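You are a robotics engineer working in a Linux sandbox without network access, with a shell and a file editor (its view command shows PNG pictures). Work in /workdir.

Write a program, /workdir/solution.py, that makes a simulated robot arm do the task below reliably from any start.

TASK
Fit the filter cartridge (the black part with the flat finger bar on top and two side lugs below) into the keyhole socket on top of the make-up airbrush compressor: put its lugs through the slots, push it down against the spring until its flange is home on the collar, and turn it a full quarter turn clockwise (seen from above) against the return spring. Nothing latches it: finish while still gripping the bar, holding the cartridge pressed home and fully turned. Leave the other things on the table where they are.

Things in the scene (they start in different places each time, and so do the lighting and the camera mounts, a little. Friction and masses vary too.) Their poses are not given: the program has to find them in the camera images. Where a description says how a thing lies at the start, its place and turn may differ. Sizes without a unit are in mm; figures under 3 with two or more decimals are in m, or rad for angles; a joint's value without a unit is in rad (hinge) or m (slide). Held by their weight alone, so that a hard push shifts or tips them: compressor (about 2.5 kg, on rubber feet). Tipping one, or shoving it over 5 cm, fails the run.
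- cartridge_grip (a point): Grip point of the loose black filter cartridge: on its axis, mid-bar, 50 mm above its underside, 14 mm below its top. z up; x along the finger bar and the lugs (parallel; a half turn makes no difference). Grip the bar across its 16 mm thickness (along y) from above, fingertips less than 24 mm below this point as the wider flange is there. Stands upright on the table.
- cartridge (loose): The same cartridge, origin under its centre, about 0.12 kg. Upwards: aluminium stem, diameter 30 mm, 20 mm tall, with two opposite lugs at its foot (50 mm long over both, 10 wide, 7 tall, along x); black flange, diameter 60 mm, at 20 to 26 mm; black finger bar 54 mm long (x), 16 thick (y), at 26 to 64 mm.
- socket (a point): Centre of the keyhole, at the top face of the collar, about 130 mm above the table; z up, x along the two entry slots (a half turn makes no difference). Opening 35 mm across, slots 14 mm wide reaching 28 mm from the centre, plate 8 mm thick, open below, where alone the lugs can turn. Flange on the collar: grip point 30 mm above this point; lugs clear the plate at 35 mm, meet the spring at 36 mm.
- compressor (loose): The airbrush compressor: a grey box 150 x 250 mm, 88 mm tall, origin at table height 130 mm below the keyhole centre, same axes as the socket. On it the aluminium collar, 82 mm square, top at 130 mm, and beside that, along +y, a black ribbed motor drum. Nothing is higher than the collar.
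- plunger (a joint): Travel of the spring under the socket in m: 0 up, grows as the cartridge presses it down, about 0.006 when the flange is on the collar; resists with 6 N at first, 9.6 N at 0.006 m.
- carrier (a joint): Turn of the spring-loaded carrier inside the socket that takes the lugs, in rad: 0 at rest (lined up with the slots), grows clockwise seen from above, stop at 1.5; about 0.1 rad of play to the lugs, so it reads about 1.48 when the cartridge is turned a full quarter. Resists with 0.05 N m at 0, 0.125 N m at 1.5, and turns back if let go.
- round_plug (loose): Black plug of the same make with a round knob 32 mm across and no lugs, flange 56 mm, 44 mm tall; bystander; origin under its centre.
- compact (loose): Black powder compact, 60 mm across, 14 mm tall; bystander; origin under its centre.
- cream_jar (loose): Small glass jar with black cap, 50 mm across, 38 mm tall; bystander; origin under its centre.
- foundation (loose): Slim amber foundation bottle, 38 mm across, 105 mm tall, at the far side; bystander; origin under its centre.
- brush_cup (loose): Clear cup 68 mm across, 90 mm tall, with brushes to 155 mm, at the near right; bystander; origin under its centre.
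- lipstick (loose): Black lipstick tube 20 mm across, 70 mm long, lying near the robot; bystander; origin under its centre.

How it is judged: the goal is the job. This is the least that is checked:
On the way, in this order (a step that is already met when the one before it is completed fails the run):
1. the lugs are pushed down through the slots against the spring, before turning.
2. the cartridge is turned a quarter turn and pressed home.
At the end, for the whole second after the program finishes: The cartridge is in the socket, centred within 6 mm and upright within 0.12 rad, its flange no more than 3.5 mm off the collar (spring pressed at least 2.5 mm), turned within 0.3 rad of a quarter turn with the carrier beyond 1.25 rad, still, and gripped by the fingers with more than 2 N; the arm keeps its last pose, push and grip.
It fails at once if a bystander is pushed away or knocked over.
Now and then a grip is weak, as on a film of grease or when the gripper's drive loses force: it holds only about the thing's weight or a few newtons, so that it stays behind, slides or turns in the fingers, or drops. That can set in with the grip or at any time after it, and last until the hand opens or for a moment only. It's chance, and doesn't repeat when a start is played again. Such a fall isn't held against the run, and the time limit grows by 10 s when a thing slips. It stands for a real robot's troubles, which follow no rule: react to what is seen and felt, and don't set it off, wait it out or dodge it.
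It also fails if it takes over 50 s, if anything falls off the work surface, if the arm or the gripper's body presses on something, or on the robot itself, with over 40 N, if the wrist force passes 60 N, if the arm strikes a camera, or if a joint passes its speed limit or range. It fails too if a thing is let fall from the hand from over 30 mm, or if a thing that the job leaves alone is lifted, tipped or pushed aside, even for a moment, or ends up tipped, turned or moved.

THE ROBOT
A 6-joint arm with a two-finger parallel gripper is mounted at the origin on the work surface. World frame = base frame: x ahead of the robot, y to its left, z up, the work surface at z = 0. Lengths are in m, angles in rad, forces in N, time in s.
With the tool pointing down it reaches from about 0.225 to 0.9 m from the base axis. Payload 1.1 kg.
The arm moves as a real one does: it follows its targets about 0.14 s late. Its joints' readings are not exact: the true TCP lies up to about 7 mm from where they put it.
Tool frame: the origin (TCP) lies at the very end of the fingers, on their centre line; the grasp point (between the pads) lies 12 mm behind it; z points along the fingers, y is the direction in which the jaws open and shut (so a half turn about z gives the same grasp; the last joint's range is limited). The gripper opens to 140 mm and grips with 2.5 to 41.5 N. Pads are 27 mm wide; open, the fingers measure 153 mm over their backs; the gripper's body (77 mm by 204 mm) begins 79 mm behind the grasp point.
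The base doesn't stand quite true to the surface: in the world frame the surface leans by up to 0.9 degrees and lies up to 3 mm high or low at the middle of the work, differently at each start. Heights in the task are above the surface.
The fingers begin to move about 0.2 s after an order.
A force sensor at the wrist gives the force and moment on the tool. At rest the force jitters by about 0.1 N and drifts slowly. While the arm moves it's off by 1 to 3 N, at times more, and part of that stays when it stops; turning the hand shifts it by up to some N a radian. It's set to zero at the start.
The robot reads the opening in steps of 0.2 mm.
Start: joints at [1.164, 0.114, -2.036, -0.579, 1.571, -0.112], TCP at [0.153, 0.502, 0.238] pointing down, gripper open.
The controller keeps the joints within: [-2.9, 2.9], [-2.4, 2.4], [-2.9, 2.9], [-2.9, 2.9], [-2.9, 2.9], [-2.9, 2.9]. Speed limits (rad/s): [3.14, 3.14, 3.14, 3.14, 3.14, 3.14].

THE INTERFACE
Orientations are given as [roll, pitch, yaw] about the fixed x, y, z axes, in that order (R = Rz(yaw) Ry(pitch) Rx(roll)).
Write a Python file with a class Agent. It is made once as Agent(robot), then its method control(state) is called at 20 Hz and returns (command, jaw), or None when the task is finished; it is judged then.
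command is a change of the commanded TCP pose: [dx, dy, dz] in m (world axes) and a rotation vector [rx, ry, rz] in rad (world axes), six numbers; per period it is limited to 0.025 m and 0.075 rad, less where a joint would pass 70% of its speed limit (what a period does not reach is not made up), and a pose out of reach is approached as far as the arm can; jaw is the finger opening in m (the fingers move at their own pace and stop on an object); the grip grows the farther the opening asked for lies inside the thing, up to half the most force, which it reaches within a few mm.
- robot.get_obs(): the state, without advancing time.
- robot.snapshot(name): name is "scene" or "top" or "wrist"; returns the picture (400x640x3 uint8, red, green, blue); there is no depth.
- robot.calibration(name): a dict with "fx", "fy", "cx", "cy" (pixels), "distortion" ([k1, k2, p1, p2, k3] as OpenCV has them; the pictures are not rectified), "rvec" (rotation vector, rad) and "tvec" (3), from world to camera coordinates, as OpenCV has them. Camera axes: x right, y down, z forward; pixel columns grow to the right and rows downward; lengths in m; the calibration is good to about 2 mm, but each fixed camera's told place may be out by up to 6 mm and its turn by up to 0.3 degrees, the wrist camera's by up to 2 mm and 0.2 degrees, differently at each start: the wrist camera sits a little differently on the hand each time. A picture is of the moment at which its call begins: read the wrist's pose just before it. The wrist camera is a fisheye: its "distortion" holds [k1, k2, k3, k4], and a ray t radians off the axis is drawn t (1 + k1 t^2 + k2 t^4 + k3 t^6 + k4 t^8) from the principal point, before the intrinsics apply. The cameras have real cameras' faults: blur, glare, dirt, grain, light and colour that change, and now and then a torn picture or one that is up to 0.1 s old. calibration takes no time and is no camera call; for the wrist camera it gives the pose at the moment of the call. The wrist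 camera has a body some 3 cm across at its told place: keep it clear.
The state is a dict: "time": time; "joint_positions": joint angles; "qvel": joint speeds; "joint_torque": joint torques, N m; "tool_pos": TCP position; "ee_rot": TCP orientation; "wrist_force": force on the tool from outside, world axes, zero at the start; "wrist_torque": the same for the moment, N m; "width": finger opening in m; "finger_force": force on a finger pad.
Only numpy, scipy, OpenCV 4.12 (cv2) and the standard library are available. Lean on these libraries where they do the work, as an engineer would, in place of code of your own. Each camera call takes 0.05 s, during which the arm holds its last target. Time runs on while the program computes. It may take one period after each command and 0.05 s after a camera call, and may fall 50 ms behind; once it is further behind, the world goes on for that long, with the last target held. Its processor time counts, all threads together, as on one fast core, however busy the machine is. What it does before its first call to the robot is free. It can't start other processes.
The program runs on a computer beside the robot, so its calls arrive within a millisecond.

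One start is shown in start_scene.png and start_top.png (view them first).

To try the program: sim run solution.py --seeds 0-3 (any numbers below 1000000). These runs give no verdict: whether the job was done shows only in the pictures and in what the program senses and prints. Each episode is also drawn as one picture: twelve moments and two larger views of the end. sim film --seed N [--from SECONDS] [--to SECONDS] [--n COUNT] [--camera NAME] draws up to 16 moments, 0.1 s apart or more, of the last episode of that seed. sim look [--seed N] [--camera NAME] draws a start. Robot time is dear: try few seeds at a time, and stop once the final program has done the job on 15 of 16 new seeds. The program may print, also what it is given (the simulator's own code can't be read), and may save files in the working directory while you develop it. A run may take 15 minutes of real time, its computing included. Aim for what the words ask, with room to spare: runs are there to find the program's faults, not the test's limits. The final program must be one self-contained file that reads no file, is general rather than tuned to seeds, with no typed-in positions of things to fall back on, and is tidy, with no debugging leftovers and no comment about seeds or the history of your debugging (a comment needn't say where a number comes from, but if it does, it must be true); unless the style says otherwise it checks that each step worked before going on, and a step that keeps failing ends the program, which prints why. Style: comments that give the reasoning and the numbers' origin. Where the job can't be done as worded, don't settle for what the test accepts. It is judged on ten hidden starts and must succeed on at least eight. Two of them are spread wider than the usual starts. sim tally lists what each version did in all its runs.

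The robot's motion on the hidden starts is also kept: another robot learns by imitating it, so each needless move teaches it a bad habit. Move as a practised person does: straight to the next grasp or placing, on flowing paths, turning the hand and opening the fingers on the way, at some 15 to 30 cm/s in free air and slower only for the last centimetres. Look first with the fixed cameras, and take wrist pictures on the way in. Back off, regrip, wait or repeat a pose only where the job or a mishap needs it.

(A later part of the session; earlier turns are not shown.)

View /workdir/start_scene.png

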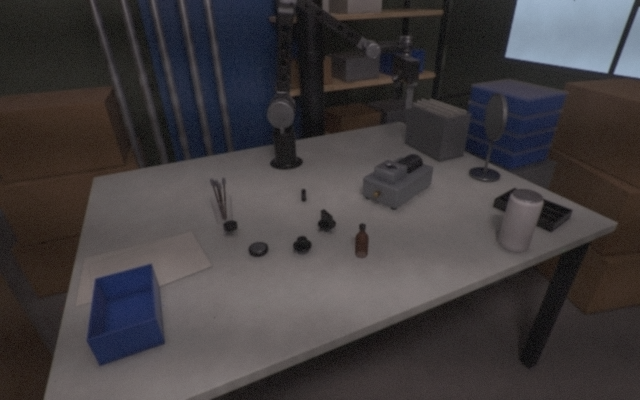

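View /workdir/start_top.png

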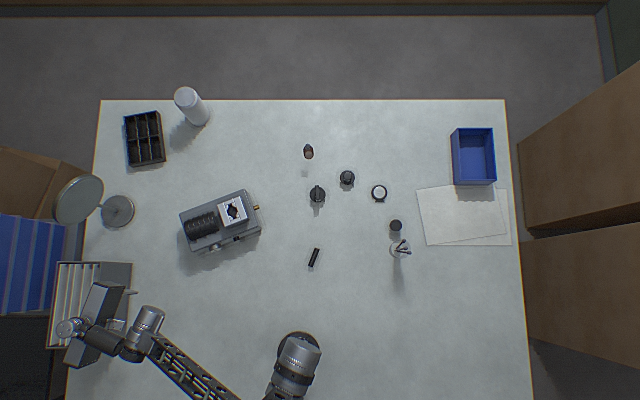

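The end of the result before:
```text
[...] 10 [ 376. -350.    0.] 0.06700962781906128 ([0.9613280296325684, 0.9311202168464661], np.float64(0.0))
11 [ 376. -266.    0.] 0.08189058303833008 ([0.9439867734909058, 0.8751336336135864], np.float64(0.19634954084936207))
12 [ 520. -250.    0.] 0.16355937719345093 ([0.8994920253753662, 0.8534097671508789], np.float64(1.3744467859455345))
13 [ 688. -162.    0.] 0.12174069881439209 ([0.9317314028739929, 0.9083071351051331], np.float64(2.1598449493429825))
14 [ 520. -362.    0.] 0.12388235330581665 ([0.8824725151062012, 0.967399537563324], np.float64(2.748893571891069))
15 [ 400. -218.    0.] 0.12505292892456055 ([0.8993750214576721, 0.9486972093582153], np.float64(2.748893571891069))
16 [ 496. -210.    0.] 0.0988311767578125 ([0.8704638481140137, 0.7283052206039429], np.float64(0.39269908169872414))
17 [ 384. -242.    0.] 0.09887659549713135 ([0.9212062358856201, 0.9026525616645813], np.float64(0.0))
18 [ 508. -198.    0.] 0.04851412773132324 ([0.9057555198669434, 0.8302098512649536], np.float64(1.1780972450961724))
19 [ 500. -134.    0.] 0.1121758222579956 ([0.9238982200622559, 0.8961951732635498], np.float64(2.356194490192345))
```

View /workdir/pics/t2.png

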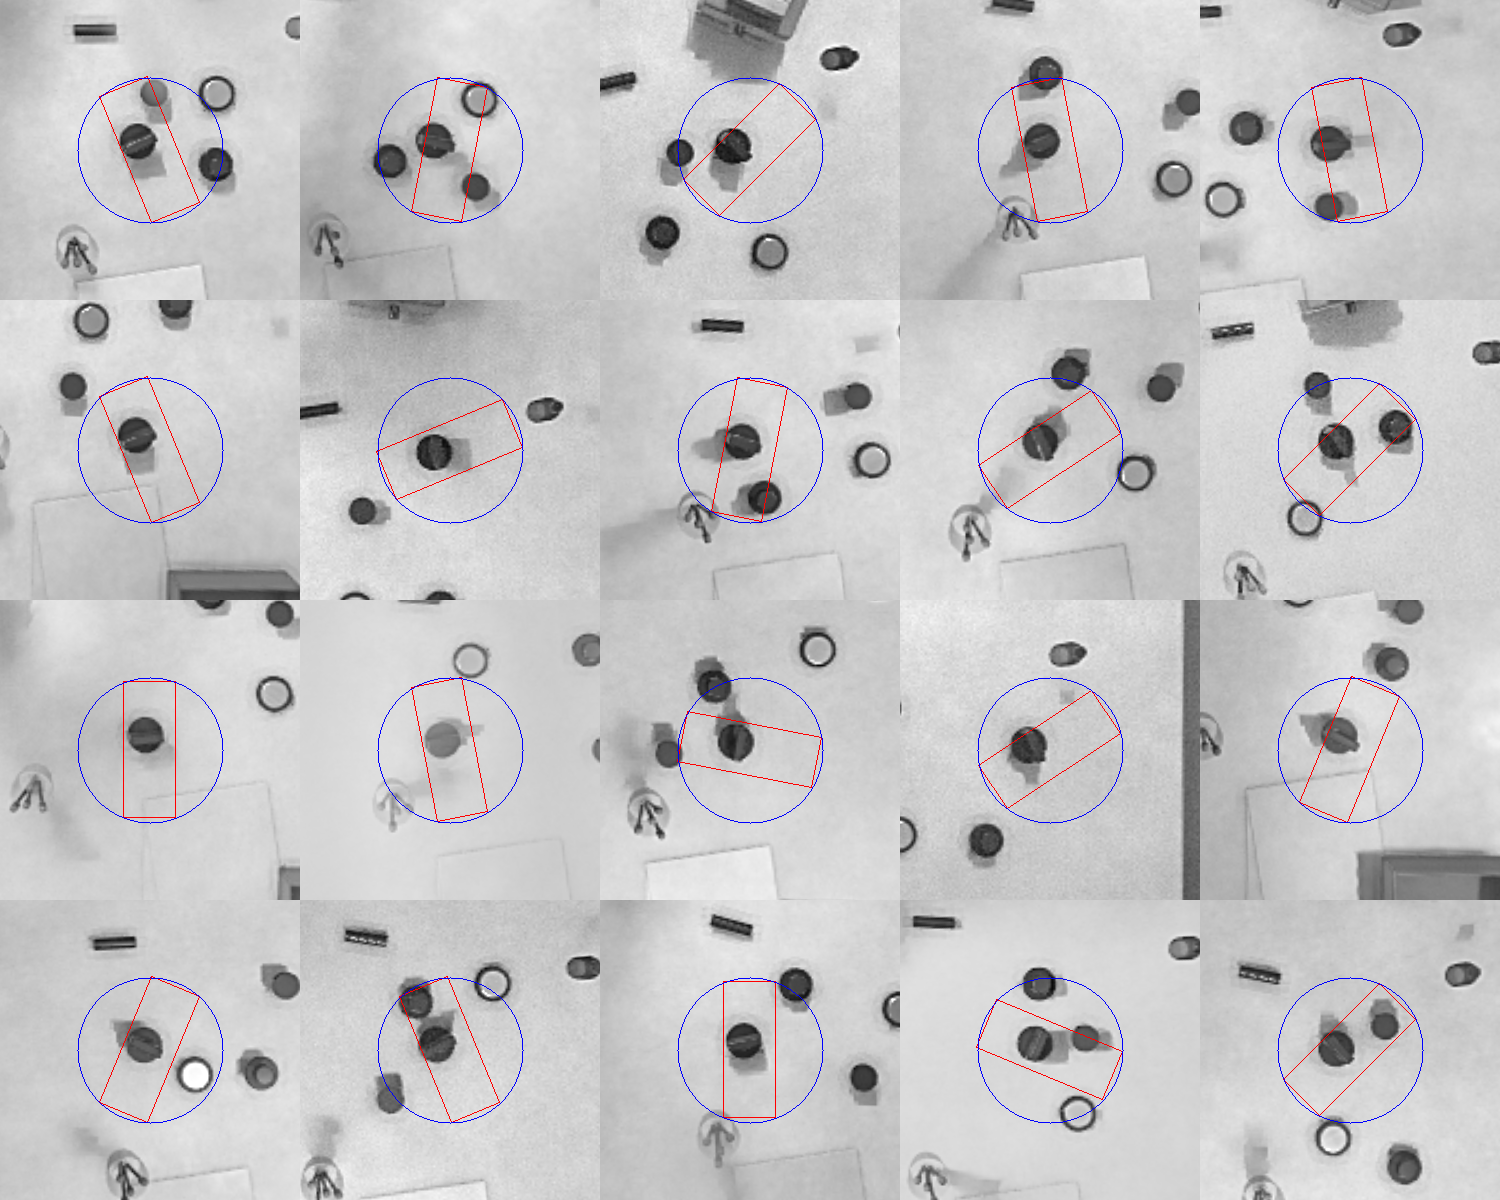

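```bash
cd /workdir; cat > solution.py <<'E'
"""Fit the filter cartridge into the compressor's keyhole, press it home, turn it and hold it.

The fixed cameras say which black thing is the cartridge and roughly where it and the socket
are (to about 1 cm). The keyhole leaves only 2 mm of play, so on each approach the wrist camera
fits the known outlines. It measures both the held cartridge and the socket, so the errors of its
mount and of the arm's readings cancel between the two. Depth and press are found by feel.
Units: m, rad, N, s. Sizes are the task's unless a comment says otherwise.
"""
from collections import deque, namedtuple

import cv2
import numpy as np
from scipy.interpolate import BSpline
from scipy.spatial.transform import Rotation

UP = np.array([0., 0., 1.])
FLIP = np.diag([1., -1., -1.])   # axes of a tool or camera that points straight down
PERIOD = 0.05

COLLAR_Z = 0.130
FLANGE_TOP = 0.026
HOME_DEPTH = 0.020       # the stem's length: this far in, the flange is on the collar
TIP_Z = 0.030            # fingertips 4 mm above the flange: nearly the whole bar lies on the pads
JAW_OPEN = 0.050         # 17 mm clear on each side of the bar, yet hardly wider than the flange
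FIRM_GRIP = 15.          # a sound grip reads 20.7 N, half the gripper's most
PRESS = 14.              # the spring takes 9.6 N at home; the rest seats the flange
ARM_STIFFNESS = 2400.    # N/m, measured by pressing down on the collar
CRUISE, ACCEL = 0.28, 0.6
ATTEMPTS = 4


class Failure(Exception):
    """The job can't go on."""


class Mishap(Exception):
    """The cartridge is no longer in the fingers, or is not where it was thought to be."""


# ---------------------------------------------------------------- shapes

def rot_z(angle):
    return Rotation.from_rotvec(angle * UP).as_matrix()


def nearest_half_turn(yaw, reference):
    """Bar, lugs, slots and jaws all look the same after a half turn."""
    return yaw + np.pi * np.round((reference - yaw) / np.pi)


def limit(vector, length):
    return vector * min(1., length / (np.linalg.norm(vector) + 1e-12))


def ease(u):
    u = np.clip(u, 0., 1.)
    return u * u * (3 - 2 * u)


def at_height(point, z):
    return np.array([point[0], point[1], z])


def circle(radius, z, count=24):
    a = np.arange(count) * 2 * np.pi / count
    return np.c_[radius * np.cos(a), radius * np.sin(a), np.full(count, z)]


def cylinder(radius, z0, z1):
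    return np.vstack([circle(radius, z0), circle(radius, z1)])


def box(half_x, y0, y1, z0, z1):
    return np.array([[x, y, z] for x in (-half_x, half_x) for y in (y0, y1) for z in (z0, z1)])


def polygon_edges(corners, z, dark_inside, spacing):
    """Points on an anticlockwise polygon, as rows [point, tangent, 1 if it is darker inside]."""
    rows, corners = [], np.array(corners)
    for a, b in zip(corners, np.roll(corners, -1, axis=0)):
        length = np.linalg.norm(b - a)
        count = int((length - 0.002) / spacing)
        for u in (np.arange(count) - (count - 1) / 2) * spacing / length + 0.5:
            rows.append([*(a + u * (b - a)), z, *((b - a) / length), 0., dark_inside])
    return np.array(rows)


def rectangle(x, y):
    return [(x, y), (-x, y), (-x, -y), (x, -y)]


def rim_edges(eye):
    """The flange's outline from eye: its lower edge on the near side, its upper on the far side.

    It shows 0.3 mm smaller than its nominal radius (checked against heights found by touch)."""
    points = circle(0.0297, FLANGE_TOP, 60)
    outward = points * [1, 1, 0] / 0.0297
    points[((eye - points) * outward).sum(axis=1) > 0, 2] = HOME_DEPTH
    return np.c_[points, np.cross(UP, outward), np.ones(len(points))]


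def hand_parts(width):
    """Convex pieces, in tool axes, that cover the hand as it shows in the wrist pictures."""
    finger = np.vstack([box(0.012, width / 2 - 0.002, width / 2 + 0.008, 0., 0.),
                        box(0.016, width / 2 - 0.002, width / 2 + 0.014, -0.085, -0.085)])
    return [finger, finger * [1, -1, 1], box(0.055, -0.1, 0.1, -0.085, -0.085) - [0.043, 0, 0]]


# Convex pieces, drawn in order, each with a shade from black (0) to the table's (1). The shades,
# the drum, the jar's cap and the compact's lid are read off the pictures.
COMPRESSOR = [(box(0.075, -0.065, 0.185, -COLLAR_Z, 0.088 - COLLAR_Z), 0.55),
              (box(0.036, 0.060, 0.172, -0.040, -0.025), 0.2),
              (box(0.041, -0.041, 0.041, 0., 0.), 1.),
              (circle(0.0175, 0.), 0.2), (box(0.028, -0.007, 0.007, 0., 0.), 0.2)]
STEM = cylinder(0.015, 0., 0.020)
FLANGE = cylinder(0.030, 0.020, FLANGE_TOP)
BAR = box(0.027, -0.008, 0.008, FLANGE_TOP, 0.064)
CARTRIDGE = [(STEM, 0.6), (FLANGE, 0.), (BAR, 0.)]
LOOK_ALIKES = [[(STEM, 0.6), (cylinder(0.028, 0.020, 0.026), 0.), (cylinder(0.016, 0.026, 0.044), 0.)],
               [(cylinder(0.023, 0.026, 0.038), 0.)],
               [(cylinder(0.030, 0., 0.014), 0.), (circle(0.022, 0.014), 0.6)]]

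# The wrist pictures show that the 35 mm opening is an octagon.
HALF_KEYHOLE = [(0.028, 0.007), (0.0177, 0.007), (0.007, 0.0175),
                (-0.007, 0.0175), (-0.0177, 0.007), (-0.028, 0.007)]
SOCKET_EDGES = np.vstack([
    polygon_edges(rectangle(0.041, 0.041), 0., 0, 0.006),
    polygon_edges(HALF_KEYHOLE + [(-x, -y) for x, y in HALF_KEYHOLE], 0., 1, 0.003)])
BAR_EDGES = polygon_edges(rectangle(0.027, 0.008), 0.0625, 0, 0.004)   # top edges, a little rounded

Fix = namedtuple("Fix", "pos yaw")


# ---------------------------------------------------------------- pictures

class Picture:
    """A grey picture with its calibration, from which distortion-free views are cut."""

    def __init__(self, images, cal):
        self.grey = np.mean([cv2.cvtColor(i, cv2.COLOR_RGB2GRAY) for i in images], axis=0, dtype=np.float32)
        self.K = np.array([[cal["fx"], 0, cal["cx"]], [0, cal["fy"], cal["cy"]], [0, 0, 1.]])
        self.distortion = np.asarray(cal["distortion"], float)
        self.lens = cv2.fisheye if len(self.distortion) == 4 else cv2
        self.R = Rotation.from_rotvec(cal["rvec"]).as_matrix()
        self.eye = -self.R.T @ np.asarray(cal["tvec"], float)

    def view(self, R, point, scale, size):
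        """What a pinhole camera with axes R sees from here: point in the middle, scale m a pixel."""
        focal = R[2] @ (point - self.eye) / scale
        cx, cy = (np.array(size) - 1) / 2 - R[:2] @ (point - self.eye) / scale
        K = np.array([[focal, 0, cx], [0, focal, cy], [0, 0, 1.]])
        maps = self.lens.initUndistortRectifyMap(self.K, self.distortion, R @ self.R.T, K, size, cv2.CV_32FC1)
        grey = cv2.remap(self.grey, *maps, cv2.INTER_LINEAR, borderMode=cv2.BORDER_REPLICATE)
        return View(grey, K @ R, self.eye)

    def plan(self, point, scale, size):
        """A true-to-scale map of the level plane through point."""
        return self.view(FLIP, point, scale, size)

    def facing(self, point, scale, size):
        z = (point - self.eye) / np.linalg.norm(point - self.eye)
        x = np.cross(self.R[1], z)
        x /= np.linalg.norm(x)
        return self.view(np.array([x, np.cross(z, x), z]), point, scale, size)


class View:
    def __init__(self, grey, projection, eye):
        self.grey, self.projection, self.eye = grey, projection, eye

    def project(self, points):
        h = (points - self.eye) @ self.projection.T
        return h[..., :2] / h[..., 2:]

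    def lift(self, pixel, z):
        """The point at height z that shows at this pixel."""
        ray = np.linalg.solve(self.projection, [pixel[0], pixel[1], 1.])
        return self.eye + ray * (z - self.eye[2]) / ray[2]

    def draw(self, parts, pos, R, blur):
        """How a thing would look in this view (drawn at twice the size, for smooth edges)."""
        rows, cols = self.grey.shape
        canvas = np.ones((2 * rows, 2 * cols), np.float32)
        for points, shade in parts:
            hull = cv2.convexHull((self.project(points @ R.T + pos) * 2 + 0.5).astype(np.float32))
            cv2.fillConvexPoly(canvas, np.round(hull * 16).astype(np.int32), shade, shift=4)
        return cv2.GaussianBlur(cv2.resize(canvas, (cols, rows), interpolation=cv2.INTER_AREA), (0, 0), blur)

    def match(self, template):
        """Best normalised correlation, which ignores the lighting, and the pixel where it is."""
        _, score, _, corner = cv2.minMaxLoc(cv2.matchTemplate(self.grey, template, cv2.TM_CCOEFF_NORMED))
        return score, np.array(corner) + (np.array(template.shape[::-1]) - 1) / 2


# ---------------------------------------------------------------- rough places, from the fixed cameras

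SEARCH_MIDDLE = np.array([0.55, 0., 0.])   # of the half ring that the arm reaches ahead of it
SEARCH_SIZE = (200, 300)                   # 0.8 x 1.2 m at 4 mm a pixel


def find_socket(top):
    """Match the collar and its surroundings at every turn, coarsely everywhere and then finely."""
    def sweep(pos, yaws, scale, area, size):
        view, patch = top.plan(pos, scale, area), top.plan(pos, scale, (size, size))
        matches = [(view.match(patch.draw(COMPRESSOR, pos, rot_z(yaw), 0.9)), yaw) for yaw in yaws]
        (score, pixel), yaw = max(matches, key=lambda m: m[0][0])
        return score, Fix(view.lift(pixel, COLLAR_Z), yaw)

    _, rough = sweep(SEARCH_MIDDLE + COLLAR_Z * UP, np.arange(24) * np.pi / 12, 0.004, SEARCH_SIZE, 29)
    score, socket = sweep(rough.pos, rough.yaw + np.linspace(-0.24, 0.24, 17), 0.002, (75, 75), 61)
    return socket if score > 0.6 else None   # the collar scores about 0.85, other things below 0.6


def dark_spots(picture, count=8):
    """Places on the table that show a dark patch about as large as the flange."""
    view = picture.plan(SEARCH_MIDDLE + 0.03 * UP, 0.004, SEARCH_SIZE)
    disc = cv2.GaussianBlur(cv2.circle(np.ones((25, 25), np.float32), (12, 12), 7, 0., -1), (0, 0), 1.)
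    scores = cv2.matchTemplate(cv2.GaussianBlur(view.grey, (0, 0), 1.), disc, cv2.TM_CCOEFF_NORMED)
    spots = []
    while len(spots) < count:
        _, score, _, corner = cv2.minMaxLoc(scores)
        if score < 0.6:
            break
        cv2.circle(scores, corner, 11, 0., -1)
        spots.append(at_height(view.lift(np.array(corner) + 12, 0.03), 0.))
    return spots


def find_cartridges(top, scene):
    """Things that may be the upright cartridge, the likeliest first.

    From above it is much like the plug; the slanting scene camera shows its tall bar."""
    ranked = []
    for pos in dark_spots(top):
        middle = pos + 0.03 * UP
        # The scene view has more room to slide, as the errors of both calibrations add up in it.
        views = [(picture.facing(middle, 0.002, (size, size)), picture.facing(middle, 0.002, (45, 45)), blur)
                 for picture, size, blur in ((top, 51, 1.), (scene, 59, 1.5))]

        def scores(parts, yaw):
            return [view.match(patch.draw(parts, pos, rot_z(yaw), blur))[0] for view, patch, blur in views]

        best, yaw = max(((scores(CARTRIDGE, yaw), yaw) for yaw in np.arange(16) * np.pi / 16),
                        key=lambda s: sum(s[0]))
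        if best[0] > 0.78:   # from above the cartridge scores about 0.9, bottle and brushes about 0.7
            ranked.append((sum(best) - max(sum(scores(parts, 0.)) for parts in LOOK_ALIKES), Fix(pos, yaw)))
    return [fix for _, fix in sorted(ranked, key=lambda r: -r[0])]


# ---------------------------------------------------------------- exact places, from the wrist camera

class EdgeMap:
    """Brightness slopes round a point in a wrist picture, to which model outlines are fitted."""
    SCALE = 0.0005   # about one camera pixel at the working distance

    def __init__(self, picture, point, size, in_front):
        self.view = picture.plan(point, self.SCALE, (size, size))
        grey = cv2.GaussianBlur(self.view.grey, (0, 0), 1.2)
        self.slope = np.dstack([cv2.Scharr(grey, -1, 1, 0), cv2.Scharr(grey, -1, 0, 1)])
        self.hidden = np.zeros((size, size), np.uint8)
        self.hide(in_front)
        # Slopes levelled off near length 1, so that one glint can't outvote a whole faint outline.
        length = np.hypot(self.slope[..., :1], self.slope[..., 1:])
        self.level = self.slope / (length + 2 * length.mean() + 1e-6) * (1 - self.hidden[..., None])

    def hide(self, parts):
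        for points in parts:
            hull = cv2.convexHull(np.round(self.view.project(points)).astype(np.int32))
            cv2.fillConvexPoly(self.hidden, hull, 1)

    def trace(self, edges, pos, R):
        """The visible edge points: in space, as pixels, their outward normals, and their kind."""
        points = edges[:, :3] @ R.T + pos
        pixels = self.view.project(points)
        along = self.view.project(points + 0.001 * edges[:, 3:6] @ R.T) - pixels
        normals = along[:, ::-1] * [-1, 1] / np.linalg.norm(along, axis=1, keepdims=True)
        seen = cv2.remap(self.hidden, pixels[None].astype(np.float32), None, cv2.INTER_NEAREST,
                         borderValue=1)[0] == 0
        return points[seen], pixels[seen], normals[seen], edges[seen, 6] > 0

    @staticmethod
    def across(field, pixels, normals, steps):
        """The slope along each normal at these steps from the edge, averaged over 2 mm of edge."""
        along = normals[:, ::-1] * [1, -1]
        grid = (pixels[:, None, None] + steps[:, None, None] * normals[:, None, None]
                + np.array([-2, 0, 2])[:, None] * along[:, None, None]).astype(np.float32)
        samples = cv2.remap(field, grid.reshape(len(pixels), -1, 2), None, cv2.INTER_LINEAR)
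        return (samples.reshape(grid.shape).mean(axis=2) * normals[:, None]).sum(axis=2)

    def search(self, edges, pos, R, reach):
        """The level shift of the outline, within reach, that meets the most edges."""
        n = int(reach / self.SCALE)
        level = np.pad(self.level, ((n, n), (n, n), (0, 0)))
        votes = np.zeros((2 * n + 1, 2 * n + 1), np.float32)
        _, pixels, normals, signed = self.trace(edges, pos, R)
        for (u, v), normal, dark_inside in zip(np.round(pixels).astype(int), normals.astype(np.float32), signed):
            window = level[v:v + 2 * n + 1, u:u + 2 * n + 1]
            vote = window[..., 0] * normal[0] + window[..., 1] * normal[1]
            votes += vote if dark_inside else np.abs(vote)
        du, dv = np.array(cv2.minMaxLoc(votes)[3]) - n
        return pos + np.array([du, -dv, 0.]) * self.SCALE

    def refine(self, edges, pos, R, turn_freedom=1e-4):
        """Robust Gauss-Newton fit of place and turn to the nearest edges, to a part of a pixel.

        Returns the place, the change of turn, and the share of the outline that lies on edges."""
        prior = 1 / np.array([0.01, 0.01, 0.02, turn_freedom]) ** 2
        moved = np.zeros(4)
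        for reach in (6, 4, 3, 3):
            centre = pos + moved[:3]
            points, pixels, normals, signed = self.trace(edges, centre, rot_z(moved[3]) @ R)
            if len(points) < 20:
                return pos, 0., 0.
            steps = np.arange(-reach, reach + 1)
            slopes = self.across(self.slope, pixels, normals, steps)
            slopes = np.where(signed[:, None], slopes, np.abs(slopes))
            k = np.clip(np.argmax(slopes * (1 - 0.5 * (steps / reach) ** 2), axis=1), 1, 2 * reach - 1)
            before, peak, after = (slopes[np.arange(len(k)), k + i] for i in (-1, 0, 1))
            found = (peak >= before) & (peak >= after) & (peak > 0)
            offsets = steps[k] + found * 0.5 * (before - after) / np.minimum(before - 2 * peak + after, -1e-6)
            strength = found * peak ** 2 / (peak ** 2 + (0.3 * np.percentile(peak, 75)) ** 2 + 1e-9)
            J = np.array([((self.view.project(points + 1e-5 * move) - pixels) * normals).sum(axis=1) / 1e-5
                          for move in (*np.eye(3), np.cross(UP, points - centre))]).T
            step = np.zeros(4)
            for _ in range(4):
                weights = strength / (1 + ((offsets - J @ step) / (reach / 5)) ** 2)
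                step = np.linalg.solve(J.T @ (J * weights[:, None]) + np.diag(prior),
                                       J.T @ (weights * offsets) - prior * moved)
            moved += step
        return pos + moved[:3], moved[3], np.mean(found & (np.abs(offsets - J @ step) < 1.5))

    def bar_direction(self, pos):
        """The turn at which the bar's outline meets the most edges, and how far it stands out."""
        yaws, scores = np.arange(48) * np.pi / 48, []
        for yaw in yaws:
            _, pixels, normals, _ = self.trace(BAR_EDGES, pos, rot_z(yaw))
            if len(pixels) < 12:
                return 0., 0.
            scores.append(np.abs(self.across(self.level, pixels, normals, np.array([-2, 0, 2]))).max(axis=1).mean())
        return yaws[np.argmax(scores)], max(scores) / (np.median(scores) + 1e-6)


def see_standing(picture, guess, hand, reach):
    """The upright cartridge near guess, or None."""
    edges = EdgeMap(picture, guess.pos + FLANGE_TOP * UP, 260, hand)
    rim = rim_edges(picture.eye - guess.pos)
    pos, _, share = edges.refine(rim, edges.search(rim, guess.pos, np.eye(3), reach), np.eye(3))
    yaw, contrast = edges.bar_direction(pos)
    # The bar stands out by a factor of 2 to 3; the round look-alikes stay below about 1.6.
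    if share < 0.55 or contrast < 1.7:
        return None
    edges.hide([BAR @ rot_z(yaw).T + pos])
    pos, _, share = edges.refine(rim, pos, np.eye(3))
    return Fix(pos, nearest_half_turn(yaw, guess.yaw)) if share > 0.65 else None


def see_held(picture, guess, R, hand):
    """Where the underside of the held cartridge is, or None if its rim isn't clearly seen."""
    edges = EdgeMap(picture, guess + FLANGE_TOP * UP, 200, hand)
    rim = rim_edges(R.T @ (picture.eye - guess))
    pos = edges.search(rim, guess, R, 0.010)
    edges.hide([BAR @ R.T + pos])
    pos, _, share = edges.refine(rim, pos, R)
    return pos if share > 0.85 else None


def see_socket(picture, guess, in_front, reach):
    edges = EdgeMap(picture, guess.pos, 280, in_front)
    R = rot_z(guess.yaw)
    pos, turn, share = edges.refine(SOCKET_EDGES, edges.search(SOCKET_EDGES, guess.pos, R, reach), R, 0.1)
    return Fix(pos, guess.yaw + turn) if share > 0.55 else None


class Track:
    """Best estimate from a run of sightings. Stale and torn pictures give sightings that agree
    with no others, so it is the mean of the newest ones in the largest group that agrees."""

    def __init__(self, guess):
        self.fix, self.sightings, self.support = guess, deque(maxlen=6), 0

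    def add(self, fix):
        if fix is None:
            return
        self.sightings.append(np.r_[fix.pos, fix.yaw])
        rows = np.array(self.sightings)[::-1]
        agree = (np.abs(rows[:, None] - rows) < [0.0015, 0.0015, 0.004, 0.1]).all(axis=2)
        group = rows[agree[np.argmax(agree.sum(axis=1))]]
        mean = group[:3].mean(axis=0)
        self.fix, self.support = Fix(mean[:3], mean[3]), len(group)

    @property
    def sure(self):
        return self.support >= 2


# ---------------------------------------------------------------- motion

class Arm:
    """Turns wanted poses into commands, and keeps what the arm last sensed."""

    def __init__(self, state):
        self.pos, self.yaw, self.jaw = np.array(state["tool_pos"]), state["ee_rot"][2], state["width"]
        self.sent_pos, self.sent_rot = self.pos.copy(), Rotation.from_euler("xyz", state["ee_rot"])
        self.trim, self.tilt_trim = np.zeros(3), np.zeros(3)
        self.wanted, self.forces = deque(maxlen=5), deque(maxlen=8)

    def sense(self, state):
        self.time, self.tip = state["time"], np.array(state["tool_pos"])
        self.rot = Rotation.from_euler("xyz", state["ee_rot"])
        self.width, self.grip = state["width"], state["finger_force"]
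        self.joints = state["joint_positions"]
        self.forces.append(np.r_[state["wrist_force"], state["wrist_torque"]])

    def load(self, samples):
        """Mean wrist force and moment over the last samples."""
        return np.mean(list(self.forces)[-samples:], axis=0)

    def command(self, pos, yaw):
        self.pos, self.yaw = np.array(pos), yaw
        self.wanted.append(self.pos)
        # The joints yield: the tool sags 1 mm off its target, and a 12 N press tips it 3.5 mm
        # sideways. While it isn't travelling sideways, that error is integrated away.
        if np.linalg.norm((self.wanted[0] - self.pos)[:2]) < 0.004:
            self.trim[:2] += 0.12 * limit((self.wanted[0] - self.tip)[:2], 0.003)
            self.trim = limit(self.trim, 0.008)
            self.tilt_trim = limit(self.tilt_trim + 0.12 * np.cross(self.rot.apply(UP), -UP), 0.03)
        move = limit(self.pos + self.trim - self.sent_pos, 0.024)
        target = Rotation.from_rotvec(self.tilt_trim) * Rotation.from_euler("xyz", [np.pi, 0., yaw])
        turn = limit((target * self.sent_rot.inv()).as_rotvec(), 0.072)
        # The last joint takes the base's swing less the hand's turn. Past 0.11 rad a period the
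        # controller would drop part of the step, and the commanded pose would be lost track of.
        swing = np.cross(self.sent_pos, move)[2] / (self.sent_pos[:2] @ self.sent_pos[:2])
        turn[2] = np.clip(turn[2], swing - 0.1, swing + 0.1)
        self.sent_pos = self.sent_pos + move
        self.sent_rot = Rotation.from_rotvec(turn) * self.sent_rot
        return np.r_[move, turn], self.jaw

    def hold(self):
        return self.command(self.pos, self.yaw)


class Path:
    """A smooth curve inside a polygon of points, with the speed to keep along it."""

    def __init__(self, points, end_speed):
        degree = min(2, len(points) - 1)
        knots = np.r_[[0] * degree, np.linspace(0, 1, len(points) - degree + 1), [1] * degree]
        self.points = BSpline(knots, np.array(points), degree)(np.linspace(0, 1, 200))
        steps = np.diff(self.points, axis=0)
        lengths = np.linalg.norm(steps, axis=1) + 1e-9
        self.s = np.r_[0., np.cumsum(lengths)]
        self.length = self.s[-1]
        bend = np.linalg.norm(np.diff(steps / lengths[:, None], axis=0), axis=1) / lengths[1:]
        speed = np.minimum(np.sqrt(ACCEL / (np.r_[0., bend, 0.] + 1e-6)), CRUISE)
        speed = np.minimum(speed, end_speed + 2.2 * (self.length - self.s))   # slow for the last centimetres
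        self.speeds = np.sqrt(np.minimum.accumulate((speed ** 2 + 2 * ACCEL * self.s)[::-1])[::-1]
                              - 2 * ACCEL * self.s)                           # brake in time for each bend

    def point(self, s):
        return np.array([np.interp(s, self.s, column) for column in self.points.T])

    def speed(self, s):
        return np.interp(s, self.s, self.speeds)


# ---------------------------------------------------------------- the job

class Agent:
    """Each step of the job is a generator that yields one command a period."""

    def __init__(self, robot):
        self.robot, self.arm, self.job = robot, None, self.run()
        self.socket = self.held = None

    def control(self, state):
        self.arm = self.arm or Arm(state)
        self.arm.sense(state)
        try:
            return next(self.job, None)
        except Failure as reason:
            print(f"Giving up: {reason}.")
            return None

    def run(self):
        socket, candidates = self.survey()
        self.socket = Track(Fix(socket.pos, self.insertion_yaw(socket)))
        yield self.arm.hold()
        for _ in range(ATTEMPTS):
            try:
                cartridge = yield from self.reach(candidates)
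                yield from self.close()
                yield from self.carry(cartridge)
                yield from self.fit()
                return
            except Mishap as mishap:
                print(f"{mishap}: looking for it again.")
                candidates = yield from self.recover()
        raise Failure("the cartridge was lost too often")

    # ------------------------------------------------ looking

    def photograph(self, name, count):
        calibration = self.robot.calibration(name)
        return Picture([self.robot.snapshot(name) for _ in range(count)], calibration)

    def wrist_picture(self):
        """A wrist picture, with the tool's place and axes at that moment and the hand's pieces."""
        state = self.robot.get_obs()
        tip, R = np.array(state["tool_pos"]), Rotation.from_euler("xyz", state["ee_rot"]).as_matrix()
        return self.photograph("wrist", 1), tip, R, [part @ R.T + tip for part in hand_parts(state["width"])]

    def survey(self):
        for _ in range(ATTEMPTS):
            top, scene = self.photograph("top", 2), self.photograph("scene", 2)   # two each, against grain
            socket, candidates = find_socket(top), find_cartridges(top, scene)
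            if socket and candidates:
                return socket, candidates
        raise Failure("the fixed cameras don't show the " + ("cartridge" if socket else "socket"))

    def insertion_yaw(self, socket):
        """Of the two ways round, the one that keeps the last joint nearest its middle.

        That joint reads the base's angle less the hand's yaw, so the turn adds a quarter to it."""
        return nearest_half_turn(socket.yaw, np.arctan2(socket.pos[1], socket.pos[0]) + np.pi / 4 - 0.2)

    # ------------------------------------------------ moving

    def pause(self, seconds):
        for _ in range(round(seconds / PERIOD)):
            yield self.arm.hold()

    def travel(self, via, goal, end_speed=0.03, turn=(0., 0.7), look=None, ready=None, stop=None):
        """Flow past the via points to goal(), a Fix that may improve on the way.

        The hand turns between the two shares of the way given by turn. look(distance left) may
        take a picture every other period. ready is (distance, test): the arm comes no nearer than
        that distance until the test passes. Returns False if it never does, or if stop() says so."""
        arm, planned = self.arm, goal()
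        path, first_yaw = Path([arm.pos, *via, planned.pos], end_speed), arm.yaw
        # A long turn sets the pace: at most 1.2 rad/s, and easing peaks at 1.5 times its mean.
        turn_pace = 0.8 * (turn[1] - turn[0]) * path.length / (abs(planned.yaw - first_yaw) + 1e-6)
        s, speed, waited, shift, tick = 0., 0., 0., np.zeros(4), 0
        before = self.robot.get_obs()["time"] - PERIOD
        while s < path.length:
            if stop and stop():
                return False
            tick += 1
            if look and tick % 2 == 0:
                look(path.length - s)
            now = self.robot.get_obs()["time"]
            dt, before = min(now - before, 2 * PERIOD), now
            speed = min(speed + ACCEL * dt, path.speed(s), turn_pace if s < turn[1] * path.length else CRUISE)
            latest = goal()
            behind = np.r_[latest.pos - planned.pos, latest.yaw - planned.yaw] - shift
            shift += np.r_[limit(0.4 * behind[:3], 0.004), np.clip(0.4 * behind[3], -0.05, 0.05)]
            if ready and ready[1]() and np.linalg.norm(behind[:2]) < 0.004 and abs(behind[3]) < 0.15:
                ready = None
            if ready:
                room = max(path.length - ready[0] - s, 0.)
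                speed = min(speed, np.sqrt(2 * ACCEL * room), room / dt)
                waited += dt * (room < 0.005)
                if waited > 1.5:
                    return False
            s = min(s + speed * dt, path.length)
            turned = ease((s / path.length - turn[0]) / (turn[1] - turn[0]))
            yield arm.command(path.point(s) + shift[:3], first_yaw + turned * (planned.yaw - first_yaw) + shift[3])
        return True

    def shift_by(self, offset):
        goal = Fix(self.arm.pos + offset, self.arm.yaw)
        yield from self.travel([], lambda: goal, end_speed=0.05)

    # ------------------------------------------------ picking up

    def reach(self, candidates):
        """Come down astride the bar of the first candidate that the wrist camera confirms."""
        arm = self.arm
        arm.jaw = JAW_OPEN
        for guess in candidates:
            # Of the two grasps, the one that leaves the least to turn while carrying.
            track = Track(Fix(guess.pos, nearest_half_turn(guess.yaw, self.socket.fix.yaw + 0.3)))

            def look(left):
                if 0.03 < left < 0.27:   # farther off it is small, nearer the fingers hide its rim
                    picture, _, _, hand = self.wrist_picture()
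                    track.add(see_standing(picture, track.fix, hand, 0.012 if track.sure else 0.025))

            def pressing():
                return arm.pos[2] < track.fix.pos[2] + 0.08 and arm.load(1)[2] - arm.load(8)[2] > 6.

            over = at_height(guess.pos, max(guess.pos[2] + 0.1, min(arm.pos[2], 0.2)))
            way = over - arm.pos
            via = [over - limit(way / 2, 0.22), over] if np.linalg.norm(way) > 0.02 else []
            # It waits, if it must, with the fingertips 25 mm above the bar.
            if (yield from self.travel(via + [guess.pos + 0.06 * UP],
                                       lambda: Fix(track.fix.pos + TIP_Z * UP, track.fix.yaw),
                                       look=look, ready=(0.06, lambda: track.sure), stop=pressing)):
                return track.fix
            yield from self.shift_by((guess.pos[2] + 0.17 - arm.pos[2]) * UP)
        raise Mishap("The cartridge isn't where it seemed to be")

    def close(self):
        """Shut the fingers on the bar; if the grip feels weak, open them and grip afresh."""
        arm = self.arm
        for _ in range(ATTEMPTS):
            arm.jaw, firm = 0., 0
            for _ in range(18):   # the fingers start after 0.2 s and need another 0.2 s
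                yield arm.hold()
                firm = firm + 1 if arm.grip > FIRM_GRIP else 0
                if firm == 2:
                    break
            if not 0.012 < arm.width < 0.020:
                raise Mishap("The fingers didn't close on the bar")
            if firm == 2:
                return
            yield from self.release()
        raise Failure("the grip stays weak")

    def release(self):
        self.arm.jaw = 0.034
        for _ in range(15):
            yield self.arm.hold()
            if self.arm.width > 0.028:
                return

    def check_held(self):
        if self.arm.width < 0.012:
            raise Mishap("The cartridge slipped out")

    # ------------------------------------------------ carrying

    def carry(self, cartridge):
        """Arch over to the socket, measuring the cartridge in the hand and then the socket."""
        arm = self.arm
        self.held = Track(Fix(np.array([0., 0., TIP_Z]), 0.))   # its underside, in tool axes
        crest = self.socket.fix.pos[2] + TIP_Z + 0.085          # clears the collar and the brushes
        via = [at_height(arm.pos, crest)]
        yield from self.approach_socket(via + [at_height(self.socket.fix.pos, crest)], np.zeros(2))

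    def above_socket(self, height, nudge):
        """The tool's pose that has the cartridge's underside this far above the keyhole."""
        socket = self.socket.fix
        R = rot_z(socket.yaw)
        return Fix(socket.pos + R @ np.r_[nudge, height] - R @ FLIP @ self.held.fix.pos, socket.yaw)

    def approach_socket(self, via, nudge):
        held, socket = self.held, self.socket

        def look(left):
            # In the last 10 mm the flange hides the slot, and the collar's edges alone can mislead.
            near = 0.010 < left < 0.19
            if not near and (held.support >= 3 or left < 0.19):
                return
            picture, tip, R, hand = self.wrist_picture()
            pos = see_held(picture, tip + R @ held.fix.pos, R @ FLIP, hand)
            if pos is not None:
                held.add(Fix(R.T @ (pos - tip), 0.))
            if near:
                cartridge = [(part * [1.08, 1.08, 1] @ FLIP + held.fix.pos) @ R.T + tip for part in (FLANGE, BAR)]
                socket.add(see_socket(picture, socket.fix, hand + cartridge, 0.010 if socket.sure else 0.025))

        arrived = yield from self.travel(
            via + [self.above_socket(0.025, nudge).pos], lambda: self.above_socket(0.008, nudge), turn=(0.15, 0.7),
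            look=look, ready=(0.02, lambda: socket.sure and held.sure), stop=self.check_held)
        if not arrived:
            print("The wrist camera is unsure of the socket: going on by feel.")

    # ------------------------------------------------ fitting

    def depth(self):
        """How far the cartridge's underside is below the top of the collar."""
        return self.socket.fix.pos[2] - (self.arm.tip + self.arm.rot.apply(self.held.fix.pos))[2]

    def fit(self):
        # If the lugs land on the plate: look again, then try round about by most of the play.
        nudges = [np.array(n) for n in ((0., 0.), (0.002, 0.), (-0.002, 0.), (0., 0.002), (0., -0.002))]
        nudge, regrips = np.zeros(2), 0
        while True:
            lead = yield from self.press(nudge)
            if lead is None:
                if not nudges:
                    raise Failure("the lugs won't go through the slots")
                print("The cartridge landed on the collar: lifting it to look again.")
                nudge = nudges.pop(0)
                yield from self.shift_by(0.055 * UP)
                yield from self.approach_socket([], nudge)
            elif self.arm.grip > FIRM_GRIP and (yield from self.turn(lead)):
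                return
            elif regrips < ATTEMPTS:
                print("The cartridge isn't firmly held: gripping it afresh in the socket.")
                regrips += 1
                yield from self.regrip()
            else:
                raise Failure("the cartridge can't be held turned and pressed home")

    def press(self, nudge):
        """Lower the lugs through the slots and press the flange home.

        The target leads the tool by a distance that, through the arm's own springiness, gives the
        wanted force wherever the tool stops. Returns that lead, or None if it stopped on the plate."""
        arm = self.arm
        free, lead, heights = arm.load(4)[2], PRESS / ARM_STIFFNESS, deque(maxlen=4)
        for _ in range(100):
            self.check_held()
            force = arm.load(2)[2] - free
            heights.append(arm.tip[2])
            stopped = len(heights) == 4 and heights[0] - heights[-1] < 0.0003
            # The spring is only met 14 mm down, so a force well before that comes from the plate.
            if force > 5. and self.depth() < 0.007:
                return None
            if stopped and force > PRESS - 1.5:
                return lead if self.depth() > HOME_DEPTH - 0.005 else None
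            if force > 4.:
                lead = min(lead + 0.1 * (PRESS - force) / ARM_STIFFNESS, 0.012)
            goal = self.above_socket(0., nudge)
            yield arm.command(at_height(goal.pos, arm.tip[2] - lead), goal.yaw)
        return None

    def swivel(self, yaw, lead, stop=None):
        """Turn about the cartridge's own axis, keeping up the press. The jaws centre the bar, so
        that axis is off the tool's only along the bar."""
        arm, first = self.arm, self.arm.yaw
        offset = np.array([self.held.fix.pos[0], 0., 0.])
        axis = arm.pos + rot_z(first) @ offset
        count = int(np.ceil(abs(yaw - first) * 1.5 / 0.068)) + 1   # peaks just under the rate limit
        for i in range(1, count + 7):                              # and 0.3 s for the arm to catch up
            self.check_held()
            if stop and stop():
                return False
            angle = first + ease(i / count) * (yaw - first)
            yield arm.command(at_height(axis - rot_z(angle) @ offset, arm.tip[2] - lead), angle)
        return True

    def turn(self, lead):
        """The quarter turn, clockwise from above. If it doesn't come off, turn back to the slots."""
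        arm = self.arm
        slots, rest, home = self.socket.fix.yaw, arm.load(3), arm.tip[2]

        def trouble():
            # Four times the spring's moment is a jam; a bar that twists in the jaws prises them apart.
            return arm.load(2)[5] - rest[5] > 0.5 or arm.grip < FIRM_GRIP or arm.width > 0.018

        if (yield from self.swivel(slots - np.pi / 2, lead, trouble)):
            # The return spring pushes back with 0.125 N m only if the lugs took the carrier along.
            change = arm.load(4) - rest
            if change[5] > 0.05 and change[2] > -6. and arm.tip[2] < home + 0.002:
                return True
        yield from self.swivel(slots, lead)
        return False

    def regrip(self):
        """Ease off until the cartridge just stands on the spring, and grip it there afresh."""
        arm = self.arm
        standing = self.socket.fix.pos[2] - 0.014
        yield from self.shift_by((arm.tip[2] + 0.006 - arm.pos[2]) * UP)
        yield from self.release()
        yield from self.shift_by((standing + TIP_Z - arm.pos[2]) * UP)
        yield from self.close()
        self.held.fix.pos[2] = arm.tip[2] - standing

    def recover(self):
        self.arm.jaw = JAW_OPEN
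        yield from self.pause(0.5)
        yield from self.shift_by((0.3 - self.arm.pos[2]) * UP)
        yield from self.pause(0.5)
        self.wrist_picture()
        return self.survey()[1]
E
cat > dev/tail.py <<'E'

# ---- development logging
import pickle, time as _time
_Base=Agent
class _Rob:
    def __init__(s,r,o): s.r=r; s.o=o
    def get_obs(s): return s.r.get_obs()
    def calibration(s,n): return s.r.calibration(n)
    def snapshot(s,n):
        st=s.r.get_obs(); c=s.r.calibration(n); im=s.r.snapshot(n); s.o.shots.append((n+':'+s.o.tag(),st,c,im)); return im
_ev=[]
def _spy(name):
    f=globals()[name]
    def g(*a,**k):
        r=f(*a,**k); _ev.append((name,len(_me[0].shots)-1,r)); return r
    globals()[name]=g
_me=[None]
for _n in ('see_standing','see_held','see_socket'): _spy(_n)
class Agent(_Base):
    def __init__(s,robot):
        s.shots=[]; s.log=[]; _me[0]=s; _ev.clear()
        super().__init__(_Rob(robot,s))
    def tag(s):
        return s.log[-1]['tag'] if s.log else ''
    def control(s,st):
        try: out=super().control(st)
        except Exception:
            import traceback; print(traceback.format_exc()); out=None
        g=s.job; names=[]
        while g is not None and hasattr(g,'gi_code'): names.append(g.gi_code.co_name); g=g.gi_yieldfrom
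        a=s.arm
        s.log.append(dict(st,cmd=a.sent_pos.copy(),want=a.pos.copy(),cyaw=a.yaw,tag='/'.join(names[1:]),jaw=a.jaw,trim=a.trim.copy(),
            socket=s.socket and tuple(s.socket.fix),held=s.held and s.held.fix.pos.copy()))
        if out is None or st['time']>48 and len(s.log)%40==0:
            name='/workdir/data/r_%d.pkl'%int(abs(s.robot.calibration('top')['tvec'][0])*1e7)
            pickle.dump(dict(log=s.log,shots=s.shots,ev=[(n,i,tuple(r) if isinstance(r,tuple) else r) for n,i,r in _ev]),open(name,'wb')); print('LOG',name)
        return out
E
cat > dev/go.sh <<'E'
cd /workdir; cat ${2:-solution.py} dev/tail.py > dev/logged.py; [ -n "$3" ] && cat $3 >> dev/logged.py
sim run dev/logged.py --seeds $1 > dev/last.log 2>&1
python3 - <<'P'
import re,os
t=open('/workdir/dev/last.log').read()
for b in re.split(r'(?m)^(?=seed \d+:)',t):
    m=re.match(r'seed (\d+):',b); f=re.search(r'LOG (\S+)',b)
    if m and f: os.rename(f.group(1),'/workdir/data/run%s.pkl'%m.group(1))
print('\n'.join(l for l in t.splitlines() if 'LOG' not in l and 'printed:' not in l).replace("(forces smoothed over 0.04 s; joint_speed as a share of its limit)",""))
P
E
cat > dev/show.py <<'E'
import pickle,sys,numpy as np
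from scipy.spatial.transform import Rotation as R
np.set_printoptions(precision=2,suppress=True,linewidth=220)
d=pickle.load(open('/workdir/data/run%s.pkl'%sys.argv[1],'rb'))
t0,t1,k=(float(sys.argv[2]),float(sys.argv[3]),int(sys.argv[4])) if len(sys.argv)>2 else (0,99,2)
rows=[];L=d['log']
for i,l in enumerate(L):
    if i%k==0 or i==len(L)-1:
        v=np.linalg.norm(l['tool_pos']-L[max(i-1,0)]['tool_pos'])/max(l['time']-L[max(i-1,0)]['time'],1e-3)
        tilt=R.from_euler('xyz',l['ee_rot']).apply([0,0,1])[:2]*1e3
        rows.append((l['time'],'%.2f %s %s v%.0f yaw %.3f err %s tilt %s F%s Tz %.3f w%.1f g%.1f'%(l['time'],l['tag'][-22:],(l['tool_pos']*1e3).round(1),v*1e3,l['ee_rot'][2],((l['want']-l['tool_pos'])*1e3).round(1),tilt.round(0),l['wrist_force'].round(1),l['wrist_torque'][2],l['width']*1e3,l['finger_force'])))
for n,i,r in d['ev']:
    t=d['shots'][i][1]['time']
    rows.append((t+.001,'      #%d %s %s'%(i,n,None if r is None else ((r[0]*1e3,round(float(r[1]),3)) if isinstance(r,tuple) else R.from_euler('xyz',d['shots'][i][1]['ee_rot']).inv().apply(r-d['shots'][i][1]['tool_pos'])*1e3))))
for t,s in sorted(rows,key=lambda r:r[0]):
    if t0<=t<=t1: print(s)
E
bash dev/go.sh 0-2; python3 dev/show.py 1
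```

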